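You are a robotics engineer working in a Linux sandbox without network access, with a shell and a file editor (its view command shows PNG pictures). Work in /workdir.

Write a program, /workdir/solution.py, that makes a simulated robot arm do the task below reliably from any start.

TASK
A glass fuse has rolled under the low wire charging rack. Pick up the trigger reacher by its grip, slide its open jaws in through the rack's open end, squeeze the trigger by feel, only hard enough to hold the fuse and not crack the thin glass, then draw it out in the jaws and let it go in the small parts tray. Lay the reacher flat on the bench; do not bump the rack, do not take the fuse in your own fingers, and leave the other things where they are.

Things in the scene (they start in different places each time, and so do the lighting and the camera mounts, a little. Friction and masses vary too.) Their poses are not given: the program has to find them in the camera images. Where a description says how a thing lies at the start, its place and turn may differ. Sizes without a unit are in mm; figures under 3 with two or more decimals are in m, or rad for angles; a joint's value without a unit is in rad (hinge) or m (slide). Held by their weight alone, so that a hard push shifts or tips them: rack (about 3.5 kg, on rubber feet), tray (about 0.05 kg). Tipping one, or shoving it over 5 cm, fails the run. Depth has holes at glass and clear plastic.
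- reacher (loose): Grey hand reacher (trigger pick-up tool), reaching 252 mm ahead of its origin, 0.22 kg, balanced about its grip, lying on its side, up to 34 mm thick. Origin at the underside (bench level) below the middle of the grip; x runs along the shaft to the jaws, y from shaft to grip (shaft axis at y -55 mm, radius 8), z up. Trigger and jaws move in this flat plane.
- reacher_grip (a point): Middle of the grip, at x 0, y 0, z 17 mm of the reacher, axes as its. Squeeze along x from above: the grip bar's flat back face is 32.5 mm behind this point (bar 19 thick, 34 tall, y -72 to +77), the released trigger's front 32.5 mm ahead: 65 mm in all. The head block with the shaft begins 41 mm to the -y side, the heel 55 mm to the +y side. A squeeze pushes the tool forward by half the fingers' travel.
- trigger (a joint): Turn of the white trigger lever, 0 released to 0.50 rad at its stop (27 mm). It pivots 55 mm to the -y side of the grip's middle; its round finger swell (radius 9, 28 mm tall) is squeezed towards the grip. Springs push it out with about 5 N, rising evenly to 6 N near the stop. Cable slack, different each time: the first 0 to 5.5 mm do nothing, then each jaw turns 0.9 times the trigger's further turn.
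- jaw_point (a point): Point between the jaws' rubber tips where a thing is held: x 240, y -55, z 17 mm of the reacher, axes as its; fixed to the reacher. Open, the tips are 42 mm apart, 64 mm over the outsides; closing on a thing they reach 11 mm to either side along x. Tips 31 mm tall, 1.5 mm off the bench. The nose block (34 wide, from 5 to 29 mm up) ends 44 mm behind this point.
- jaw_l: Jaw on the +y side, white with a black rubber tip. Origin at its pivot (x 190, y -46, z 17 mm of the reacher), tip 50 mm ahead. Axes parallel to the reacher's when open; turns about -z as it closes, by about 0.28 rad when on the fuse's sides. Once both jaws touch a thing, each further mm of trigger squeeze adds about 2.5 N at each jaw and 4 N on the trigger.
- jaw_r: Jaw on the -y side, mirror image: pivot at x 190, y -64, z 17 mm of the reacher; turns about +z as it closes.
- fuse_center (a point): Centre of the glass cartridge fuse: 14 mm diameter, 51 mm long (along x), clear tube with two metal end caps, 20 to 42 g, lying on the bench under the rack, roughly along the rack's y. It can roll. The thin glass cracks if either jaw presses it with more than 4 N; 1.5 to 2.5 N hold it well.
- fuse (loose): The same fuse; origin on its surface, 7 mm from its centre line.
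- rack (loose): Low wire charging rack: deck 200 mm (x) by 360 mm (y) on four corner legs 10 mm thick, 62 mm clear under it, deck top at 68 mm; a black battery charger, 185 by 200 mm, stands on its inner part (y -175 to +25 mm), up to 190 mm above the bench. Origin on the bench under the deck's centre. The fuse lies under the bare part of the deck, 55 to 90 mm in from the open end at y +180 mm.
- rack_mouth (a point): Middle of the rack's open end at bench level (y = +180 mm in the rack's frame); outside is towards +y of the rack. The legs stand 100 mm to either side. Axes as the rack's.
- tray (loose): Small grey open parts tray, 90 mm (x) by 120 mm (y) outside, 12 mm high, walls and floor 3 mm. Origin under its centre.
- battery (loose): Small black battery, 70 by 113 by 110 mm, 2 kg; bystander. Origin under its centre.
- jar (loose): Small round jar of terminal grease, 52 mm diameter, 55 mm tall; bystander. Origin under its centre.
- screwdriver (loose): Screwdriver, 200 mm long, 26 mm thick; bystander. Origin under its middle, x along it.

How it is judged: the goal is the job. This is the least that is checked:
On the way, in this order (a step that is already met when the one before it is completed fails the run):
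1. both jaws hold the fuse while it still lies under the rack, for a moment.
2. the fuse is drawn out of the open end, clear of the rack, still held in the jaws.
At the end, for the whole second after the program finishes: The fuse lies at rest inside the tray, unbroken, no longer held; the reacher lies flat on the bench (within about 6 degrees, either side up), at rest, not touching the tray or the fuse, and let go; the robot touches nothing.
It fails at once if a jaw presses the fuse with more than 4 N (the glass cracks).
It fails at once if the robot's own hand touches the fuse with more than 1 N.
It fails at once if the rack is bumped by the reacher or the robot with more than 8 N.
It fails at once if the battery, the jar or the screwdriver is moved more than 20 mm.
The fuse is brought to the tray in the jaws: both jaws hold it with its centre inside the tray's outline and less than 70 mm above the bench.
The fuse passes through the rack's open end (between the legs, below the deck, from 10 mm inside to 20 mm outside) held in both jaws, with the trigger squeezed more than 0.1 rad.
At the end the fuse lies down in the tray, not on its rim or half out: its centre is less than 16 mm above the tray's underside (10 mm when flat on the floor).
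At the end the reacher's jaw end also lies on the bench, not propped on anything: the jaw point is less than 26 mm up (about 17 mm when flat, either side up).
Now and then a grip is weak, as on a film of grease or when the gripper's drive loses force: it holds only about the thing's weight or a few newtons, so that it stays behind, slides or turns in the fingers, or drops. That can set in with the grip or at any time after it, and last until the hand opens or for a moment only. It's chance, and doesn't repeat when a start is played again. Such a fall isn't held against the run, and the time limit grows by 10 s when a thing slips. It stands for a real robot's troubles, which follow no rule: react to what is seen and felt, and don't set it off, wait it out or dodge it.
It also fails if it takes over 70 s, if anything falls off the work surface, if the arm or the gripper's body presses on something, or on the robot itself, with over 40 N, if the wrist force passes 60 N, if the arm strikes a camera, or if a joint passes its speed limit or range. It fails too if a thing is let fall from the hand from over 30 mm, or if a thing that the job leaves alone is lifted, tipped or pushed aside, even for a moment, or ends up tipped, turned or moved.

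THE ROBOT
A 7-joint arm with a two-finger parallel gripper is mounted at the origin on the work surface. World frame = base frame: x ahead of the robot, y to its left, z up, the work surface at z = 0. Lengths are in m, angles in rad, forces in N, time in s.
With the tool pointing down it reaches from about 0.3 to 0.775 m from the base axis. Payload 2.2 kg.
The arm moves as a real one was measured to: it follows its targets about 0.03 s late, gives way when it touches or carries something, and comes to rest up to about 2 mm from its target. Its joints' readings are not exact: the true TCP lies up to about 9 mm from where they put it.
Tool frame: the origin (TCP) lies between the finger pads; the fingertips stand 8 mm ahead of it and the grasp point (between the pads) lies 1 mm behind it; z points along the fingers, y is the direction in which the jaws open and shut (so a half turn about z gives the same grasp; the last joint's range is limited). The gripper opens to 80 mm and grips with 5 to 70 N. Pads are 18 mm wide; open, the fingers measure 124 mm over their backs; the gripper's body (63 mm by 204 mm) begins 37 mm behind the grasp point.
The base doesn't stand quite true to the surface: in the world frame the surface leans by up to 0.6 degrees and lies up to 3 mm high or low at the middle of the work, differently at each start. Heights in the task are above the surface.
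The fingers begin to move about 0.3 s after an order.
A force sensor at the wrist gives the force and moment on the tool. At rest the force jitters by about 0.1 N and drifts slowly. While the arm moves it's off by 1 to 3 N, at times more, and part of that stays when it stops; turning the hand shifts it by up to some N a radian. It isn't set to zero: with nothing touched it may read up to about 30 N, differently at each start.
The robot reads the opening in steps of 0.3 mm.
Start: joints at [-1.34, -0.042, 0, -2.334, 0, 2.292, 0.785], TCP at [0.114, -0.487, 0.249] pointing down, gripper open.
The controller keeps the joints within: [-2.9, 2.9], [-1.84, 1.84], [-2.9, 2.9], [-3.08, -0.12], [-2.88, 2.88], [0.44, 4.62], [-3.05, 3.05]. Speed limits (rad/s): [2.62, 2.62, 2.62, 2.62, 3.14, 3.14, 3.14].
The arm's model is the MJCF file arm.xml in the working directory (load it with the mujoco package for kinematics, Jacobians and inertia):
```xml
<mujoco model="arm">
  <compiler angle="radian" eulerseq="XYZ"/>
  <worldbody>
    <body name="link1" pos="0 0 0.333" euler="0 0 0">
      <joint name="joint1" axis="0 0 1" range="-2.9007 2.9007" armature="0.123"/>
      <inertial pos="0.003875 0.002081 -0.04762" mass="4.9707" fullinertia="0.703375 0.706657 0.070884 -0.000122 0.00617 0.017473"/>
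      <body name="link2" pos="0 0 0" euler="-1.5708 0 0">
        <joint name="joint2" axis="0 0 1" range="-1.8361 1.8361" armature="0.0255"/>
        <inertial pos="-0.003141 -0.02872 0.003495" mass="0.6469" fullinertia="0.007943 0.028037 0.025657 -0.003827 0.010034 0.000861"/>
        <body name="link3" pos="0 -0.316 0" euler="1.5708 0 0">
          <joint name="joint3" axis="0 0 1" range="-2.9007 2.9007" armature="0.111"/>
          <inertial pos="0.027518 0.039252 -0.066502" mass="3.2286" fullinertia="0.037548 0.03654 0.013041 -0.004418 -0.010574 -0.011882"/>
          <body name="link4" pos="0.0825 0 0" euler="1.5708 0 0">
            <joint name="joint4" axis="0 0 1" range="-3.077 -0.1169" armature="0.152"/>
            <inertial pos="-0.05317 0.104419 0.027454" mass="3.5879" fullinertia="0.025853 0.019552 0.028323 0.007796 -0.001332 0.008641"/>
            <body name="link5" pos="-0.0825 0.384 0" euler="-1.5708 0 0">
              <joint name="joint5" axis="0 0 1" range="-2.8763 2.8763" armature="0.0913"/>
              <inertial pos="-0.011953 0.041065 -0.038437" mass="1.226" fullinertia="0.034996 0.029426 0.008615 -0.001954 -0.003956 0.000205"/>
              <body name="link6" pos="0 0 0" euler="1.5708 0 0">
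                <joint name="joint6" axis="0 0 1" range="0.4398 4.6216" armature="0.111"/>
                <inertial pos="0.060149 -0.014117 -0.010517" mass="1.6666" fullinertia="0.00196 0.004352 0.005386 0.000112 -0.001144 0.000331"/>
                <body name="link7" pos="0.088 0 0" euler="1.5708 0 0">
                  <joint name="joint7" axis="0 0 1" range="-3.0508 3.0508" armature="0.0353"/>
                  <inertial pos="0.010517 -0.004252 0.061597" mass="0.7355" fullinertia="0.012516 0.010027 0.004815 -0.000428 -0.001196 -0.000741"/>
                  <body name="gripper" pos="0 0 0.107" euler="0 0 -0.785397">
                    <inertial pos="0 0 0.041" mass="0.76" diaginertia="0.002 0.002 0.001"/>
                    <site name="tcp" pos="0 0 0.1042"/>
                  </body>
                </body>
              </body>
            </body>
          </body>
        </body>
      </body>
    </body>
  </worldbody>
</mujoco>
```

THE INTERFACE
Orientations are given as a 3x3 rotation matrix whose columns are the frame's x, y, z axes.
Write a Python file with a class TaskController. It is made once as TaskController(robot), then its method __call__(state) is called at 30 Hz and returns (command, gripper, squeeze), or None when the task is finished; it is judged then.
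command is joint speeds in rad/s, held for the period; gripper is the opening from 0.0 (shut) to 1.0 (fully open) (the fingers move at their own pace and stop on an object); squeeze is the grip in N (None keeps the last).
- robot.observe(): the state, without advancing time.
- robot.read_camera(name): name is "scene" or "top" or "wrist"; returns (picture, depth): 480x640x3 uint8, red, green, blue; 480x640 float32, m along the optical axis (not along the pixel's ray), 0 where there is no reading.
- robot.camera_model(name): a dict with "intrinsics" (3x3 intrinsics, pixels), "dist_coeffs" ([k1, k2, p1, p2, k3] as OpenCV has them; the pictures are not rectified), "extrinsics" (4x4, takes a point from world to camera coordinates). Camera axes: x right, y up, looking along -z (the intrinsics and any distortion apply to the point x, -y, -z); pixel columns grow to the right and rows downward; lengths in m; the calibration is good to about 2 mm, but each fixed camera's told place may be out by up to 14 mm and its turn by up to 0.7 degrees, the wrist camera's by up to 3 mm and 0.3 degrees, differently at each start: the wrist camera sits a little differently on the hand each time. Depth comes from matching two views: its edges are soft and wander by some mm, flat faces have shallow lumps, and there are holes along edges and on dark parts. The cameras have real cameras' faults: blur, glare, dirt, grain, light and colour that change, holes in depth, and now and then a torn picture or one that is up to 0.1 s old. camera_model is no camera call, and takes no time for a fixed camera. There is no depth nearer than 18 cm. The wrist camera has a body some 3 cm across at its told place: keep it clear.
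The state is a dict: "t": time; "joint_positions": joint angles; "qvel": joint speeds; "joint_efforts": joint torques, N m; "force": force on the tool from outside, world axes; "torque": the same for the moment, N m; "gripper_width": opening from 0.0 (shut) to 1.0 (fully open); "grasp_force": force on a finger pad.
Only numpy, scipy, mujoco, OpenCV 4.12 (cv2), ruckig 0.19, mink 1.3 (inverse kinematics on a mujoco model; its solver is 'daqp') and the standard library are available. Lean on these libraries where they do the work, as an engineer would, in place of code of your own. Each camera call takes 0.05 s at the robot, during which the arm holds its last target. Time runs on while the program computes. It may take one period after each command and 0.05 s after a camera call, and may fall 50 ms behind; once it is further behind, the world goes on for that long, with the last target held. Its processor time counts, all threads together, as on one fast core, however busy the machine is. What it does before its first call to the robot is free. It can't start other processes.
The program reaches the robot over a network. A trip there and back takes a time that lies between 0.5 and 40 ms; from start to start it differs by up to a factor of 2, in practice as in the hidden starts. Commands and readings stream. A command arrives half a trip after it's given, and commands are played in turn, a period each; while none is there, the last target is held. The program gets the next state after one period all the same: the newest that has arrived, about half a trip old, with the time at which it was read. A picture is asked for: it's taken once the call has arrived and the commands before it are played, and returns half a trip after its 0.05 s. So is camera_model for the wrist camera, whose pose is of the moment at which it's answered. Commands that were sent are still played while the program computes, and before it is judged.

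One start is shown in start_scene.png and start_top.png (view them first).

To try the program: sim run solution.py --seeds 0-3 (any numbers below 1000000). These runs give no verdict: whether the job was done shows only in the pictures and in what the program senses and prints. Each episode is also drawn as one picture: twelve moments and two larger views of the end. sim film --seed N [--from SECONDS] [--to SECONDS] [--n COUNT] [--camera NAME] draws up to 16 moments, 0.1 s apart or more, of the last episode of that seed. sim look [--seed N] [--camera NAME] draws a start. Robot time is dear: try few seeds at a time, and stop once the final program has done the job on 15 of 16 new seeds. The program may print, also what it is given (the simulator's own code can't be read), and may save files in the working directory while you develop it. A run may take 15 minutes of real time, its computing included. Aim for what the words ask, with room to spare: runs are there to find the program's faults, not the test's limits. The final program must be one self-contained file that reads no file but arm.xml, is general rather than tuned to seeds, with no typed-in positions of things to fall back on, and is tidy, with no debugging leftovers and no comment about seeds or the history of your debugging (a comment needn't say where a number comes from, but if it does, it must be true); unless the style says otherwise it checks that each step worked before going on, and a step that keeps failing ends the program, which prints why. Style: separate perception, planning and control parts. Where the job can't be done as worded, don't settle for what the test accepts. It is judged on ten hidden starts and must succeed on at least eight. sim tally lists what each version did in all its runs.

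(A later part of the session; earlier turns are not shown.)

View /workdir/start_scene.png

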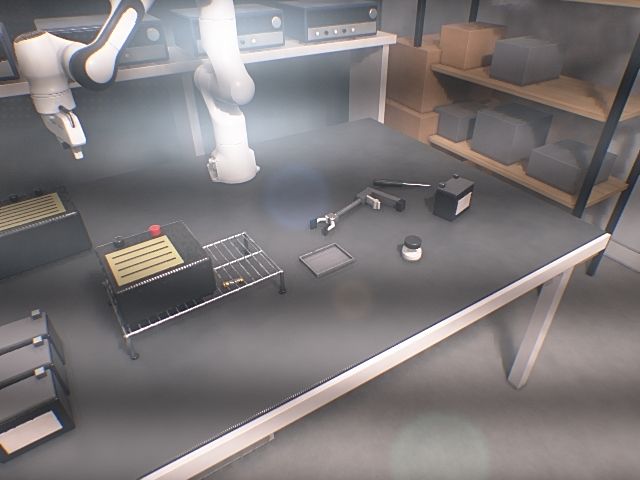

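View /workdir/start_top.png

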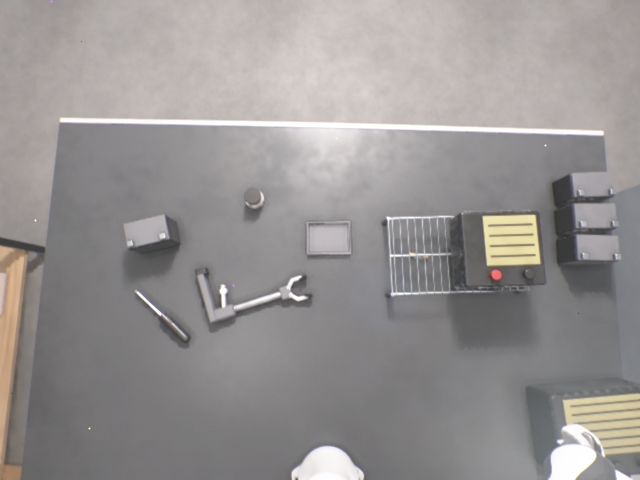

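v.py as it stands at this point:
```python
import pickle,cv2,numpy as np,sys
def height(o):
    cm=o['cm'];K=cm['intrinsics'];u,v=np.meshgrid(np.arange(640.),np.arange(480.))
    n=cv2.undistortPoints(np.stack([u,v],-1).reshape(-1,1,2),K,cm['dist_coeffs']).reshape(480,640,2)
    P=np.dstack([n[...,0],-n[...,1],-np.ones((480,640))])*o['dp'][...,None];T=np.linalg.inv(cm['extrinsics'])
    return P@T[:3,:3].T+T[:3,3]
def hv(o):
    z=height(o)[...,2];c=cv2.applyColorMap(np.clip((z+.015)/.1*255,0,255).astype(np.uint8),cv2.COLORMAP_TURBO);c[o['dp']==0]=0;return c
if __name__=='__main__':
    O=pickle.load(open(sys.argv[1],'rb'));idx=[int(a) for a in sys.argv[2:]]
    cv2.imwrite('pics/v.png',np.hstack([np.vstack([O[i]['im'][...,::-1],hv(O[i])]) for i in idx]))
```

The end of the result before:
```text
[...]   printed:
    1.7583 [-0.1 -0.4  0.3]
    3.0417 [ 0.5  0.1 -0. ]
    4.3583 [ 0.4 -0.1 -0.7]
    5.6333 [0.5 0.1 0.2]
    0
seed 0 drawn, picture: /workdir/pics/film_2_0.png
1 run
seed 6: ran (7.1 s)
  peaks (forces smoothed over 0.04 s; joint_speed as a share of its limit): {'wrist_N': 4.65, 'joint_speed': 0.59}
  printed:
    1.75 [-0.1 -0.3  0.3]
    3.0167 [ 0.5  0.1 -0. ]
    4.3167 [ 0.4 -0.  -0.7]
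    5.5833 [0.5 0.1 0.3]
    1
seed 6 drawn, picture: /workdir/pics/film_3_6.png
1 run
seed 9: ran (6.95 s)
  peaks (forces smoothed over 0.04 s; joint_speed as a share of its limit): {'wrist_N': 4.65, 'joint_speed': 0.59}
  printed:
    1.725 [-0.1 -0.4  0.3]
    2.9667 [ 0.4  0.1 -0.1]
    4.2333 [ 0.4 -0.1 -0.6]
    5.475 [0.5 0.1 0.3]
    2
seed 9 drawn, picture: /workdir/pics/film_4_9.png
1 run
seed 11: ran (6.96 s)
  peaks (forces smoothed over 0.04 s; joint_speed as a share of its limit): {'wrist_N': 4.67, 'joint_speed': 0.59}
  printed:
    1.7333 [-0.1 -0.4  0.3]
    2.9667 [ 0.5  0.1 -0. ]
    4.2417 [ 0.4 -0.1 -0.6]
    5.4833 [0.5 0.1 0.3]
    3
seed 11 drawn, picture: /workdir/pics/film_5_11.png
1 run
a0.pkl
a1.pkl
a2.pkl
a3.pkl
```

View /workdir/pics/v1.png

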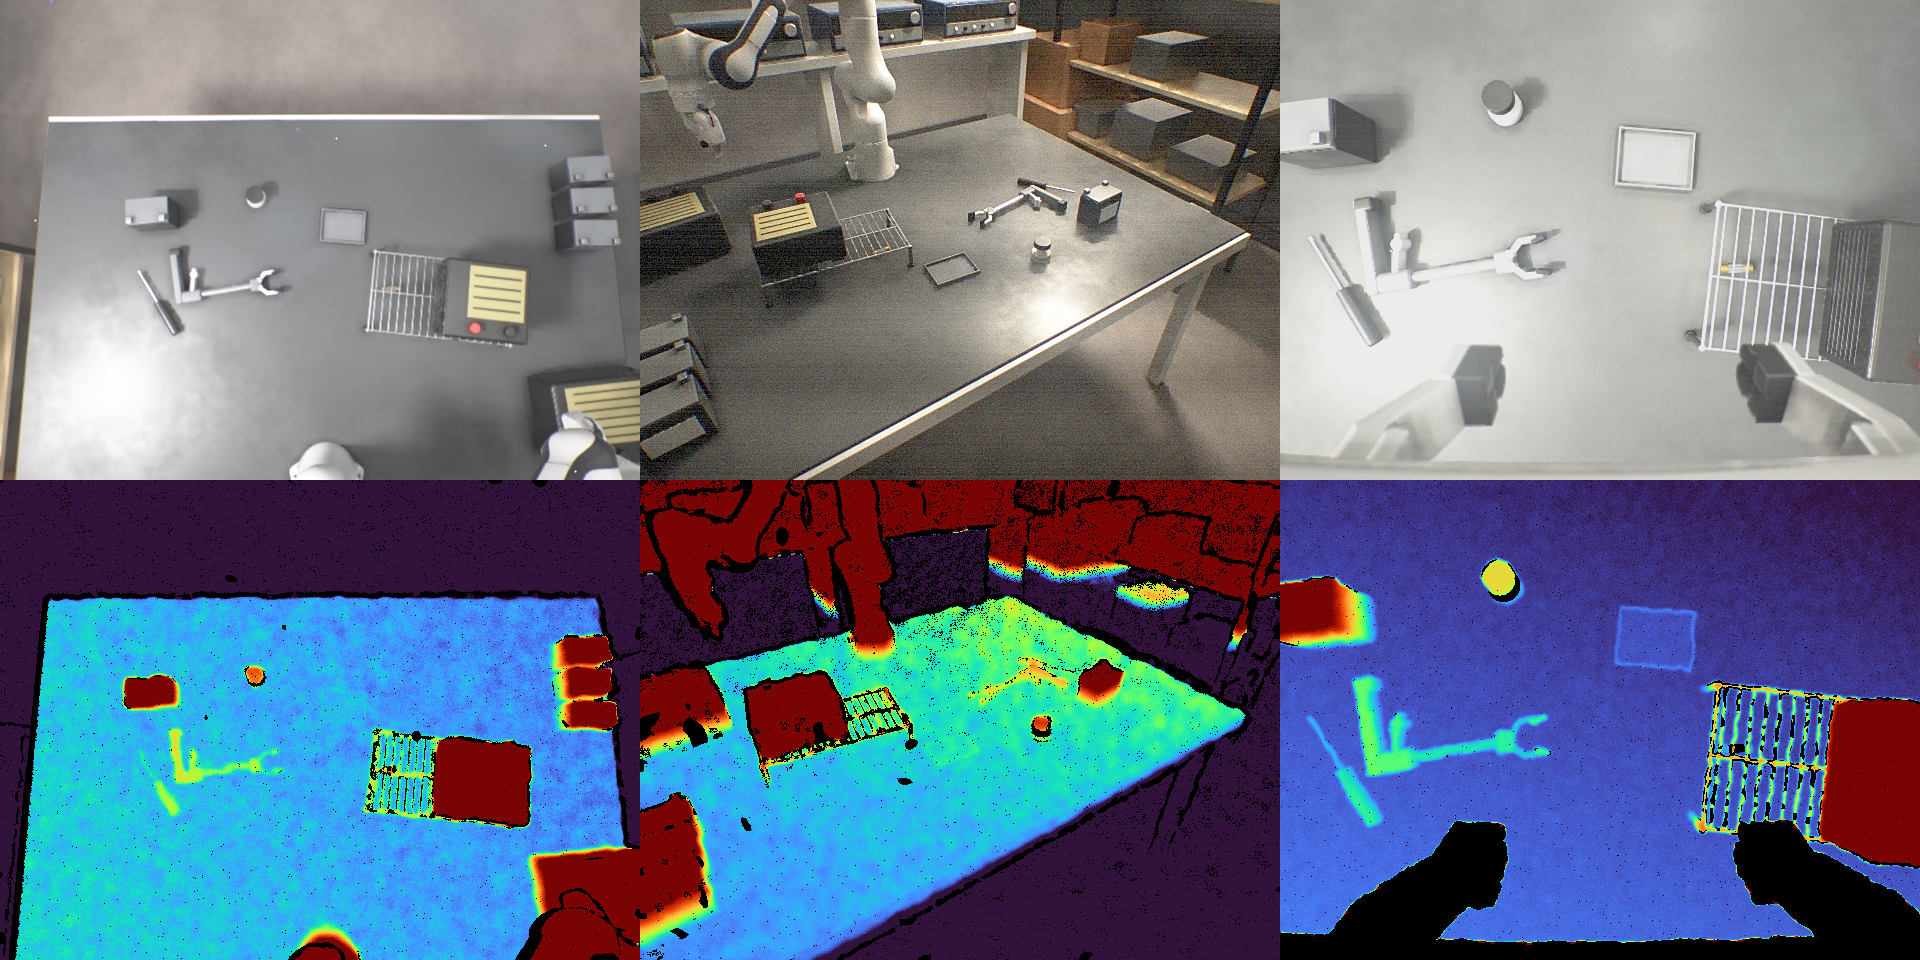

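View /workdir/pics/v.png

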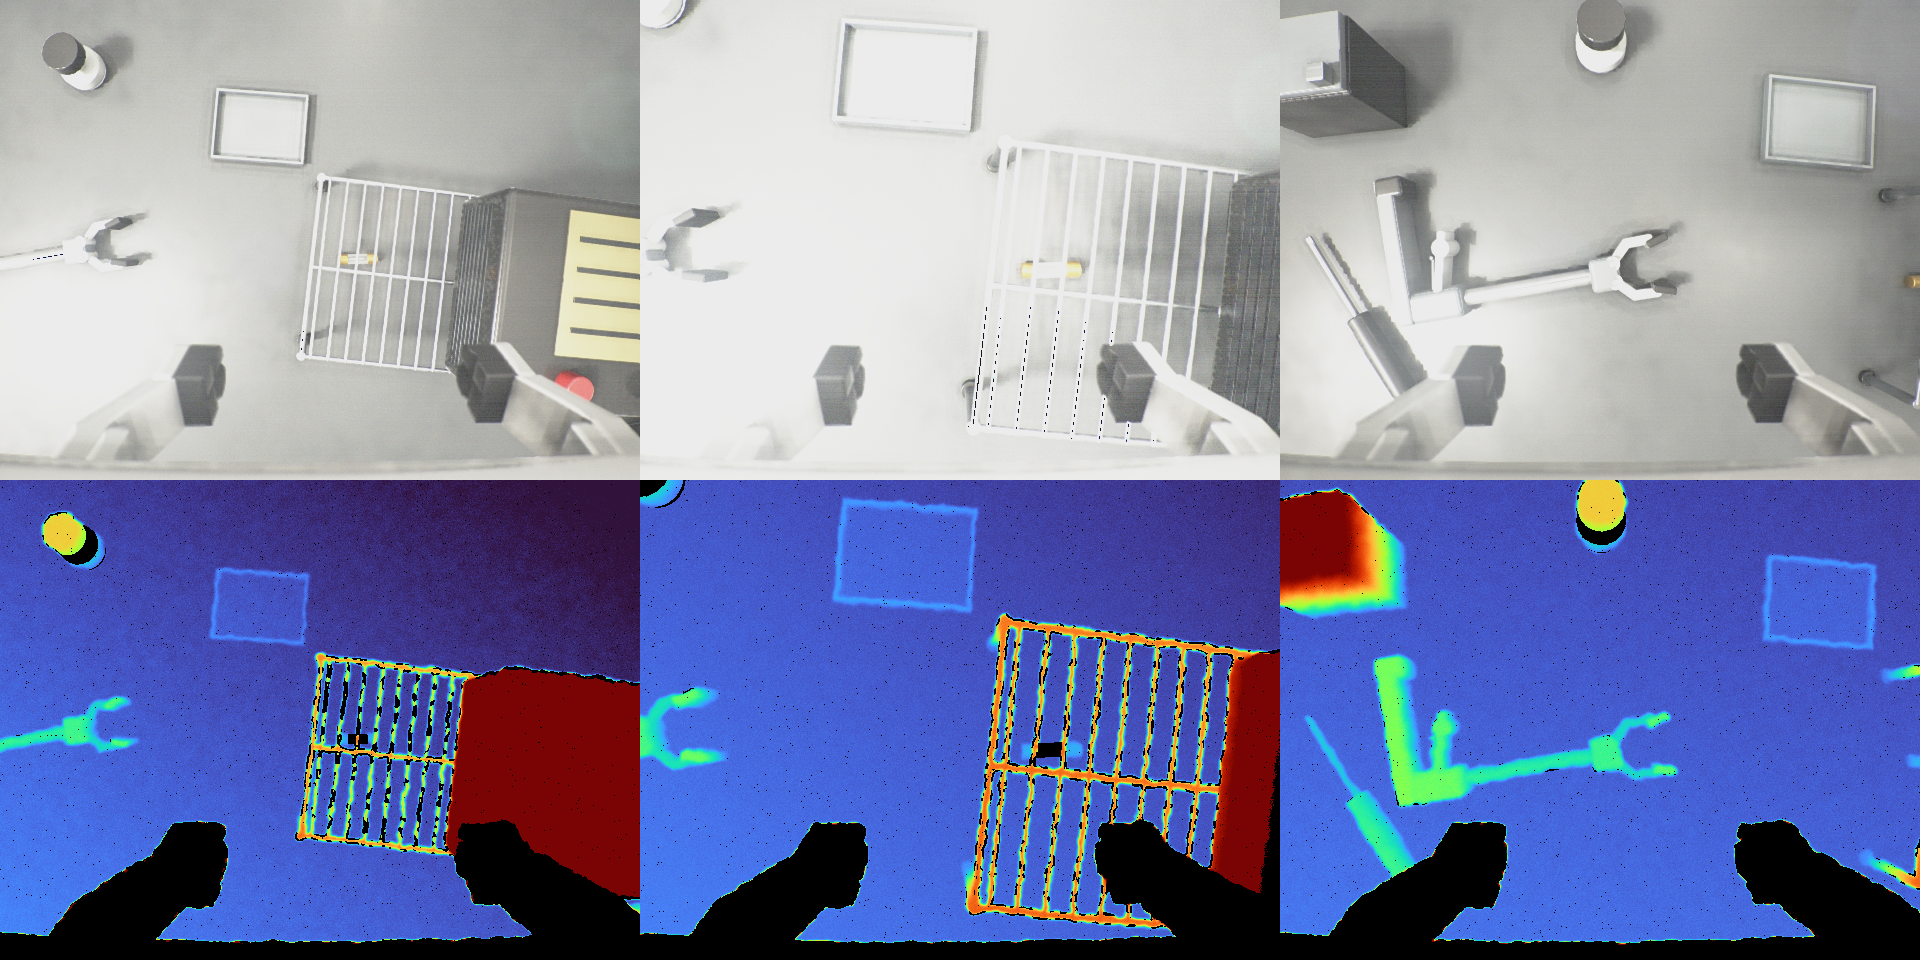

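```bash
cd /workdir; python v.py data/a1.pkl 3 5 9; cp pics/v.png pics/v1.png;python v.py data/a3.pkl 0 5 9; cp pics/v.png pics/v2.png; python v.py data/a2.pkl 7 5 9
```

View /workdir/pics/v1.png

View /workdir/pics/v2.png

View /workdir/pics/v.png

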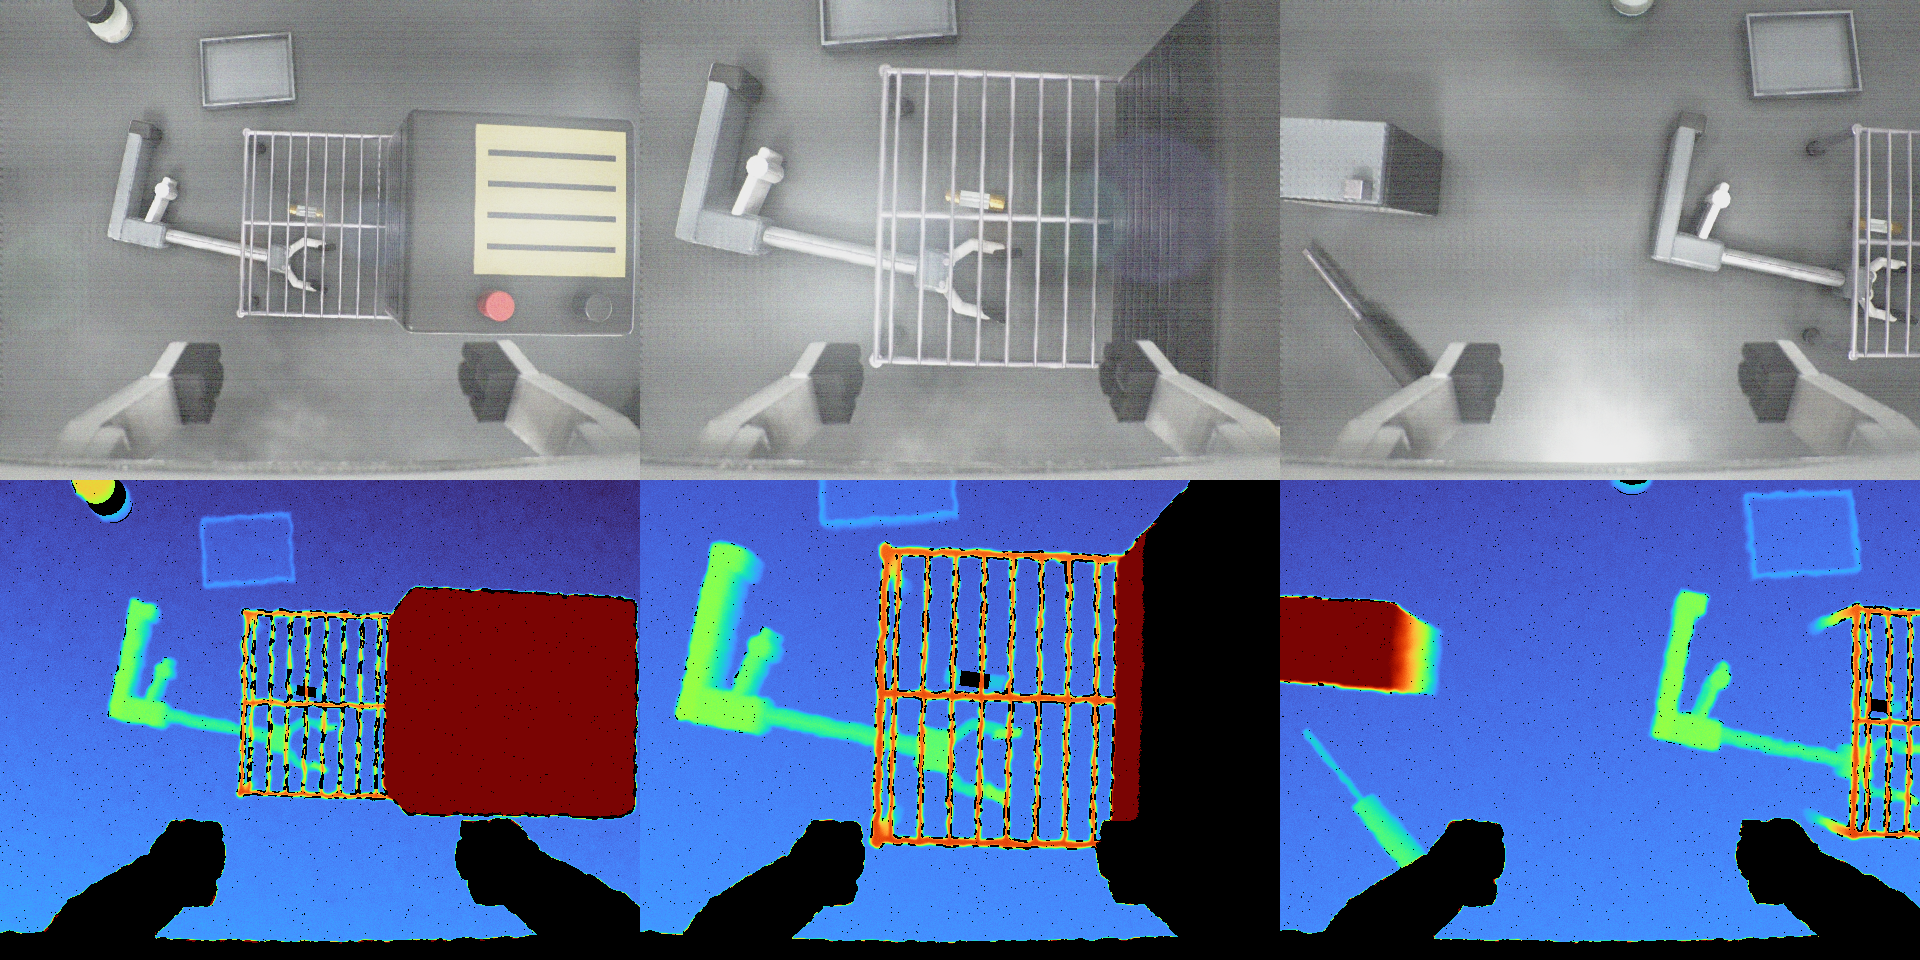

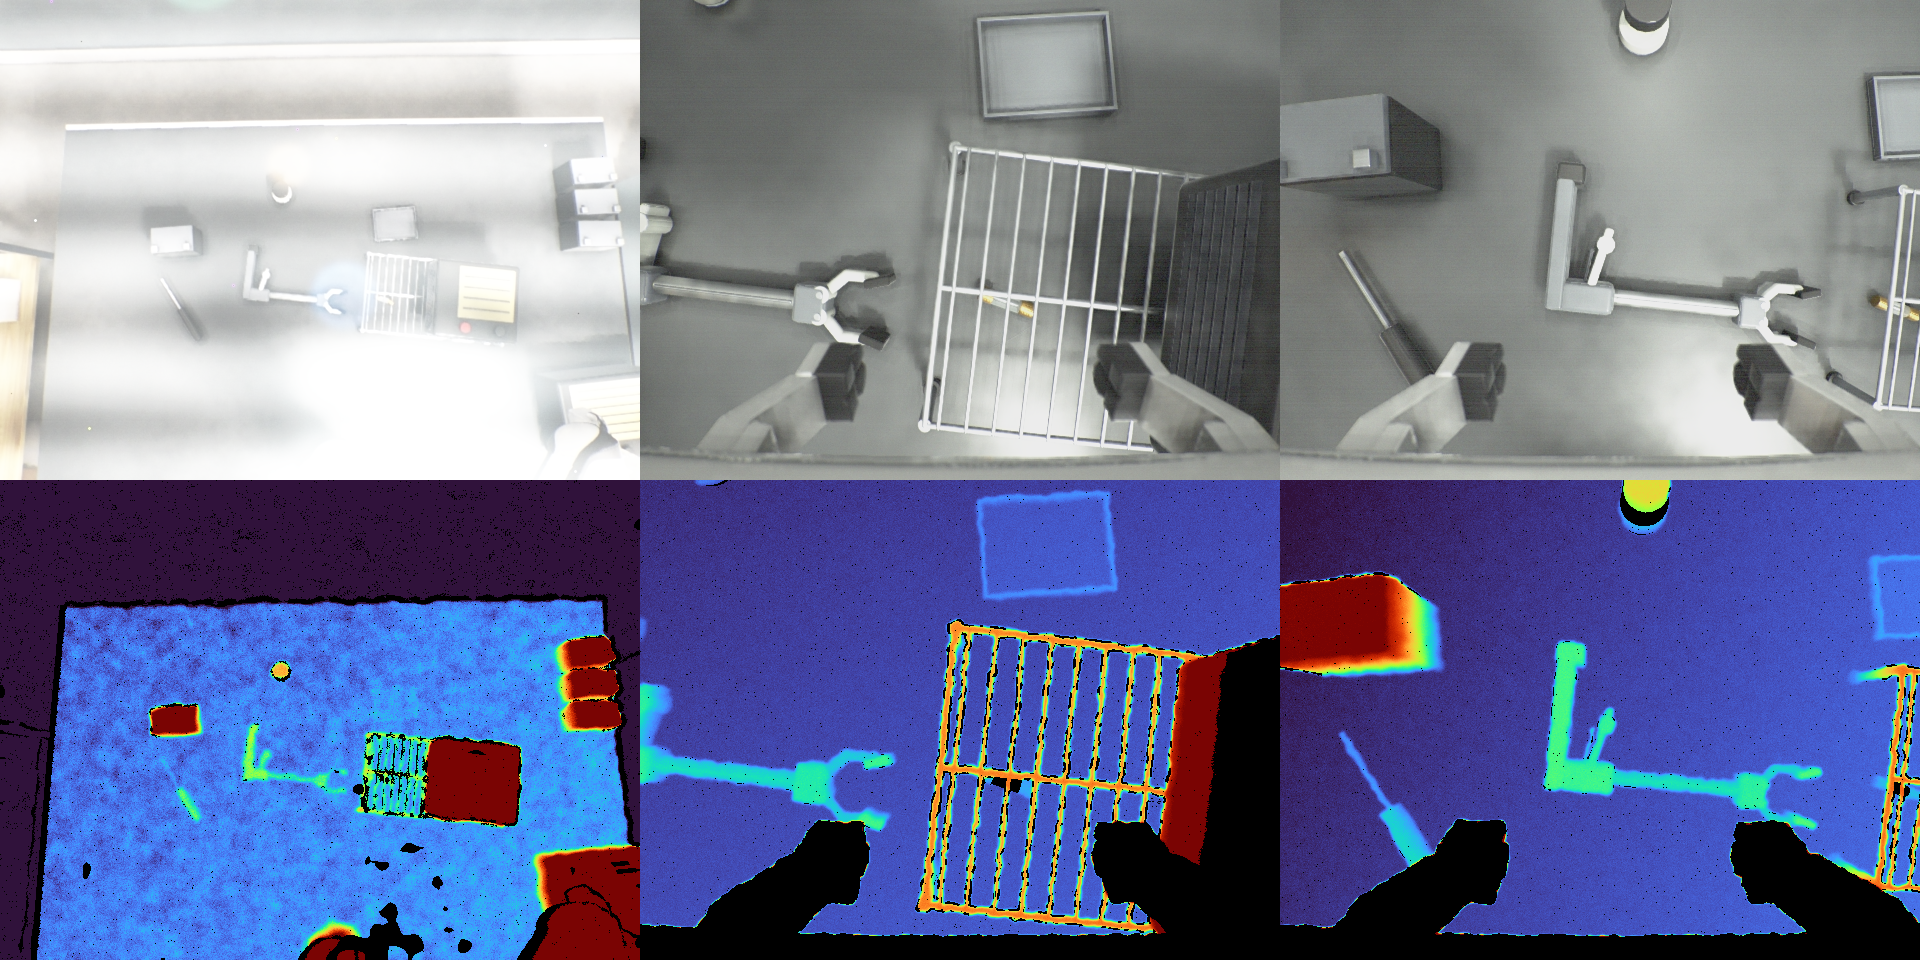

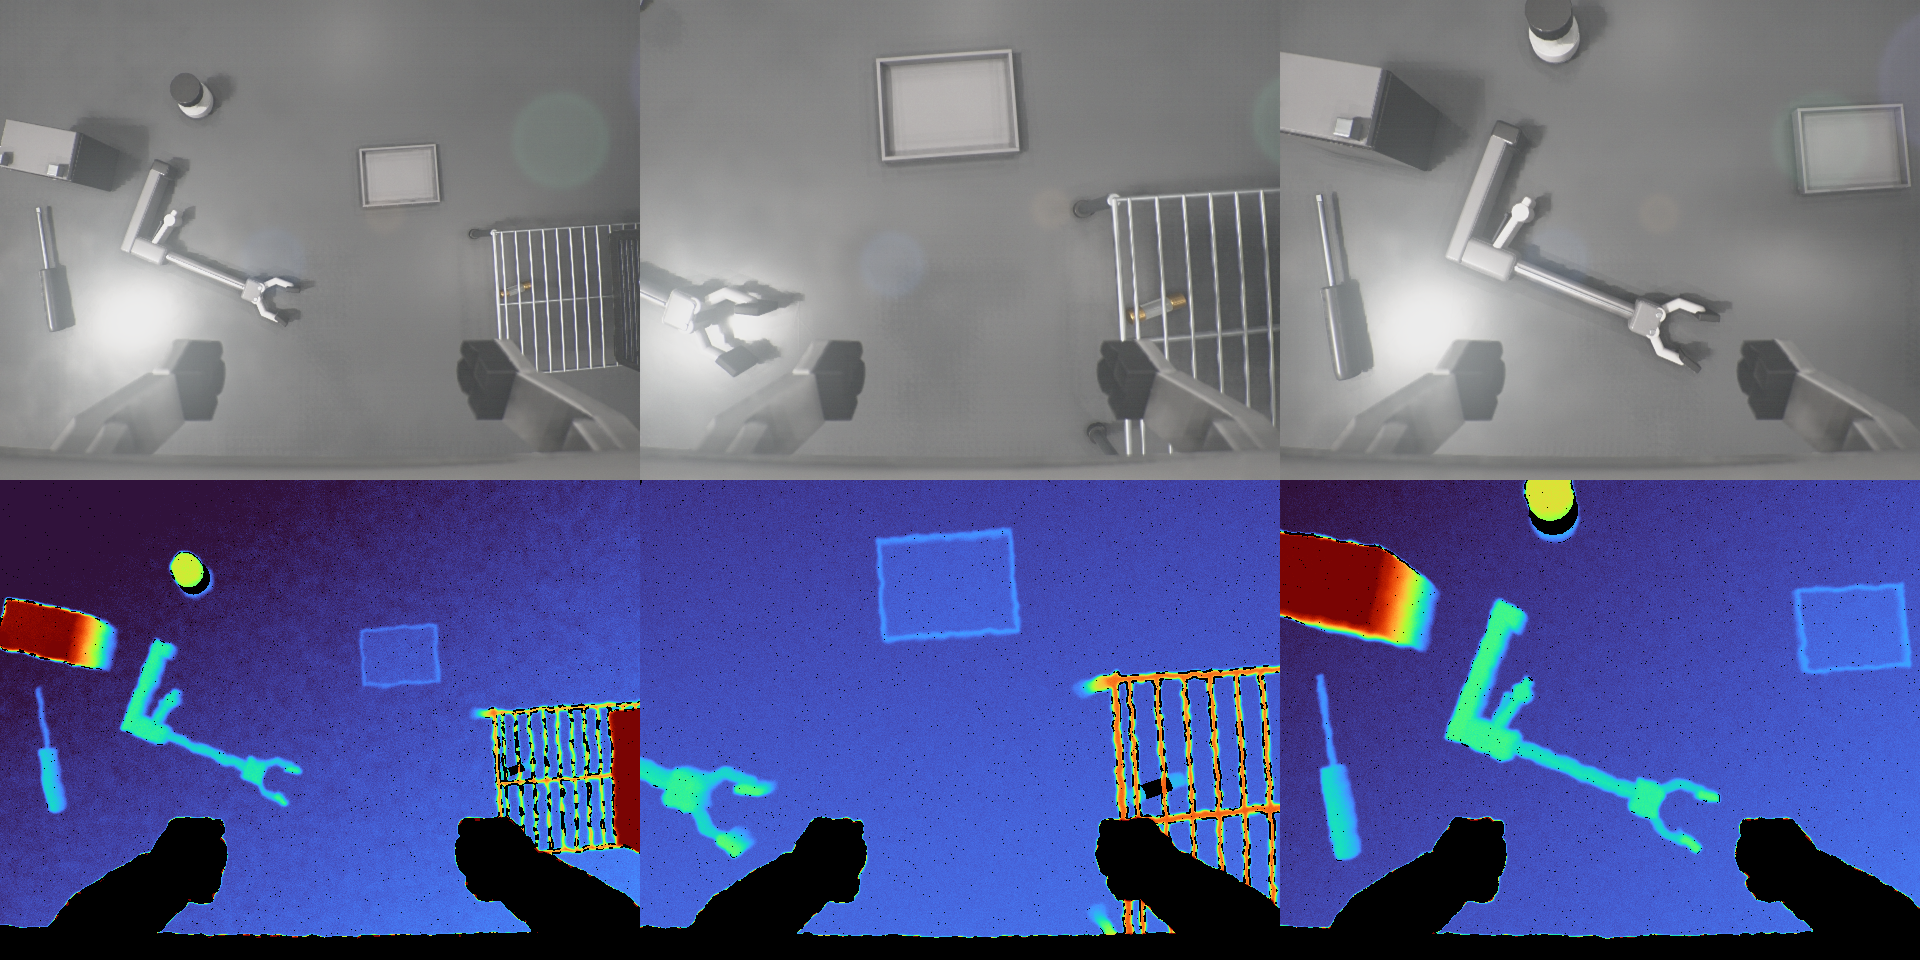

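```bash
cd /workdir; cat > an.py <<'E'
from v import *
np.set_printoptions(precision=2,suppress=True)
def plane(o):
    P=height(o)[o['dp']>0][::7];P=P[(abs(P[:,2])<.04)&(P[:,0]<.85)&(P[:,0]>.2)&(abs(P[:,1])<.6)]
    A=np.c_[P[:,0]-.5,P[:,1],np.ones(len(P))];k=np.ones(len(P),bool)
    for th in [.015,.008,.004,.003,.003]:
        c=np.linalg.lstsq(A[k],P[k,2],rcond=None)[0];r=P[:,2]-A@c;k=abs(r)<th
    return c,r[k].std()
if __name__=='__main__':
  for f in range(4):
    O=pickle.load(open(f'data/a{f}.pkl','rb'))
    for i in [0,2,3,4,5,6,7,9]:
        c,s=plane(O[i]);print(f,O[i]['name'],np.degrees(c[:2]),round(c[2]*1000,1),round(s*1000,2),(np.linalg.inv(O[i]['T'])@np.linalg.inv(O[i]['cm']['extrinsics']))[:3,3]*1000 if i>2 else '')
  out=[]
  for f in range(4):
    O=pickle.load(open(f'data/a{f}.pkl','rb'));row=[]
    for i in [5,7]:
        c,s=plane(O[i]);P=height(O[i]);z=P[...,2]-c[0]*(P[...,0]-.5)-c[1]*P[...,1]-c[2]
        row.append(cv2.applyColorMap(np.clip((z+.004)/.008*255,0,255).astype(np.uint8),cv2.COLORMAP_TURBO)[::2,::2])
    out.append(np.vstack(row))
  cv2.imwrite('pics/v.png',np.hstack(out))
E
python an.py
```

View /workdir/pics/v.png

```text
0 top [-0.2   0.39] 7.6 1.62 
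0 scene [-0.58  0.88] 17.0 1.57 
0 wrist [-0.87  0.57] -6.2 0.92 [ 76.23  -5.85 -84.96]
0 wrist [-0.86  0.57] -6.2 0.93 [ 76.23  -5.85 -84.96]
0 wrist [-0.8   0.59] -4.2 0.86 [ 76.23  -5.86 -84.95]
0 wrist [-0.8   0.59] -4.2 0.86 [ 76.23  -5.86 -84.95]
0 wrist [-0.79  0.24] -7.3 1.03 [ 76.23  -5.85 -85.13]
0 wrist [-0.66  0.18] -5.0 0.85 [ 76.24  -5.84 -84.96]
1 top [-0.34 -0.41] 3.9 1.63 
1 scene [-0.15  0.22] 5.9 1.58 
1 wrist [-1.29  0.22] -2.1 0.94 [ 76.22  -5.84 -84.95]
1 wrist [-1.29  0.22] -2.2 0.94 [ 76.22  -5.84 -84.95]
1 wrist [-1.23  0.22] -0.8 0.85 [ 76.23  -5.85 -84.95]
1 wrist [-1.23  0.22] -0.8 0.85 [ 76.23  -5.85 -84.95]
1 wrist [-1.22 -0.11] -2.4 1.03 [ 76.23  -5.85 -85.13]
1 wrist [-1.08 -0.19] -0.6 0.86 [ 76.23  -5.85 -84.96]
2 top [-0.28 -0.28] -1.2 1.63 
2 scene [-0.29  0.3 ] -0.5 1.57 
2 wrist [-1.01 -0.21] -7.7 0.93 [ 76.23  -5.84 -84.96]
2 wrist [-1.01 -0.21] -7.7 0.92 [ 76.23  -5.84 -84.96]
2 wrist [-0.95 -0.2 ] -5.9 0.84 [ 76.23  -5.84 -84.95]
2 wrist [-0.95 -0.2 ] -5.9 0.84 [ 76.23  -5.84 -84.95]
2 wrist [-0.93 -0.54] -8.0 1.02 [ 76.23  -5.84 -85.07]
2 wrist [-0.8  -0.61] -5.4 0.86 [ 76.23  -5.86 -84.94]
3 top [-0.23 -0.26] 1.7 1.63 
3 scene [-0.14 -0.29] -4.1 1.58 
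3 wrist [-0.63 -0.38] -7.9 0.93 [ 76.23  -5.84 -84.96]
3 wrist [-0.63 -0.38] -7.9 0.93 [ 76.23  -5.84 -84.96]
3 wrist [-0.57 -0.39] -7.7 0.89 [ 76.23  -5.83 -84.96]
3 wrist [-0.58 -0.39] -7.8 0.89 [ 76.23  -5.83 -84.96]
3 wrist [-0.55 -0.7 ] -6.4 1.03 [ 76.23  -5.84 -85.06]
3 wrist [-0.44 -0.77] -5.6 0.82 [ 76.23  -5.85 -84.95]
```

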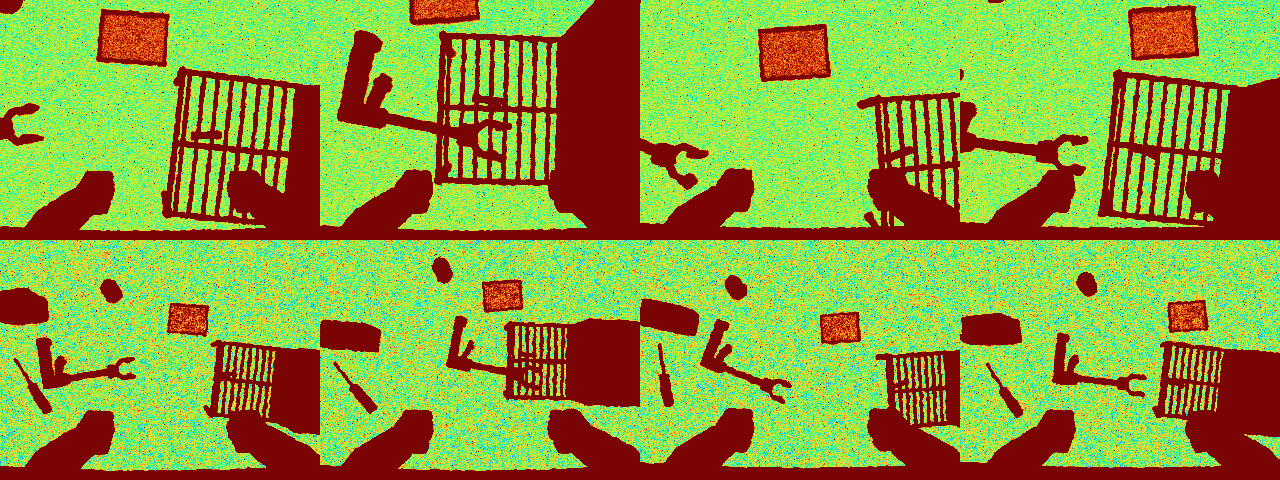

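```bash
cd /workdir; cat > an2.py <<'E'
from an import *
def proj(o,P):
    cm=o['cm'];E=cm['extrinsics'];Q=(P@E[:3,:3].T+E[:3,3])*[1,-1,-1]
    return cv2.projectPoints(Q.reshape(-1,3),np.zeros(3),np.zeros(3),cm['intrinsics'],cm['dist_coeffs'])[0].reshape(P.shape[:-1]+(2,)).astype(np.float32)
def unproj(o,uv,h):
    c,_=plane(o);cm=o['cm'];n=cv2.undistortPoints(np.array([[uv]],float),cm['intrinsics'],cm['dist_coeffs'])[0,0];T=np.linalg.inv(cm['extrinsics'])
    d=T[:3,:3]@[n[0],-n[1],-1];p=T[:3,3];f=lambda P:P[2]-c[0]*(P[0]-.5)-c[1]*P[1]-c[2]-h
    return p+d*f(p)/(f(p)-f(p+d))
def ortho(o,org,yaw,xr,yr,h,s=4):
    c,_=plane(o);x,y=np.meshgrid(np.arange(*xr,1/s),np.arange(yr[1],yr[0],-1/s));R=np.array([[np.cos(yaw),-np.sin(yaw)],[np.sin(yaw),np.cos(yaw)]])
    W=np.dstack([x,y])/1000@R.T+org[:2];P=np.dstack([W,c[0]*(W[...,0]-.5)+c[1]*W[...,1]+c[2]+h]);uv=proj(o,P)
    im=cv2.remap(o['im'][...,::-1],uv[...,0],uv[...,1],cv2.INTER_CUBIC)
    P=height(o);z=P[...,2]-c[0]*(P[...,0]-.5)-c[1]*P[...,1]-c[2];z[o['dp']==0]=-1
    z=cv2.remap(z.astype(np.float32),uv[...,0],uv[...,1],cv2.INTER_NEAREST)
    hm=cv2.applyColorMap(np.clip(z/(h*1.4)*255,0,255).astype(np.uint8),cv2.COLORMAP_TURBO)
    for I in (im,hm):
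        for gx in range(xr[0],xr[1],20): cv2.line(I,((gx-xr[0])*s,0),((gx-xr[0])*s,9999),(0,200,0),1);cv2.putText(I,str(gx),((gx-xr[0])*s,12),0,.4,(0,0,255))
        for gy in range(yr[0],yr[1],20): cv2.line(I,(0,(yr[1]-gy)*s),(9999,(yr[1]-gy)*s),(0,200,0),1);cv2.putText(I,str(gy),(0,(yr[1]-gy)*s),0,.4,(0,0,255))
    return im,hm
if __name__=='__main__':
    o=pickle.load(open('data/a3.pkl','rb'))[9]
    a=unproj(o,(340,299),.02);b=unproj(o,(450,309),.02);yaw=np.arctan2(*(b-a)[1::-1]);ex=np.array([np.cos(yaw),np.sin(yaw),0]);ey=np.array([-ex[1],ex[0],0])
    k=unproj(o,(270,250),.034);org=a+ey*.055;org=org+ex*((k-org)@ex+.0325)
    cv2.imwrite('pics/v.png',np.vstack(ortho(o,org,yaw,(-60,280),(-100,100),.029)))
    o=pickle.load(open('data/a1.pkl','rb'))[5]
    a=unproj(o,(245,71),.068);b=unproj(o,(236,362),.068);yaw=np.arctan2(*(a-b)[1::-1]);print(np.linalg.norm(a-b))
    cv2.imwrite('pics/v1.png',np.hstack(ortho(o,(a+b)/2,yaw,(-120,120),(-180,40),.066)))
E
python an2.py
```

View /workdir/pics/v.png

View /workdir/pics/v1.png

```text
0.19915093203369846
```

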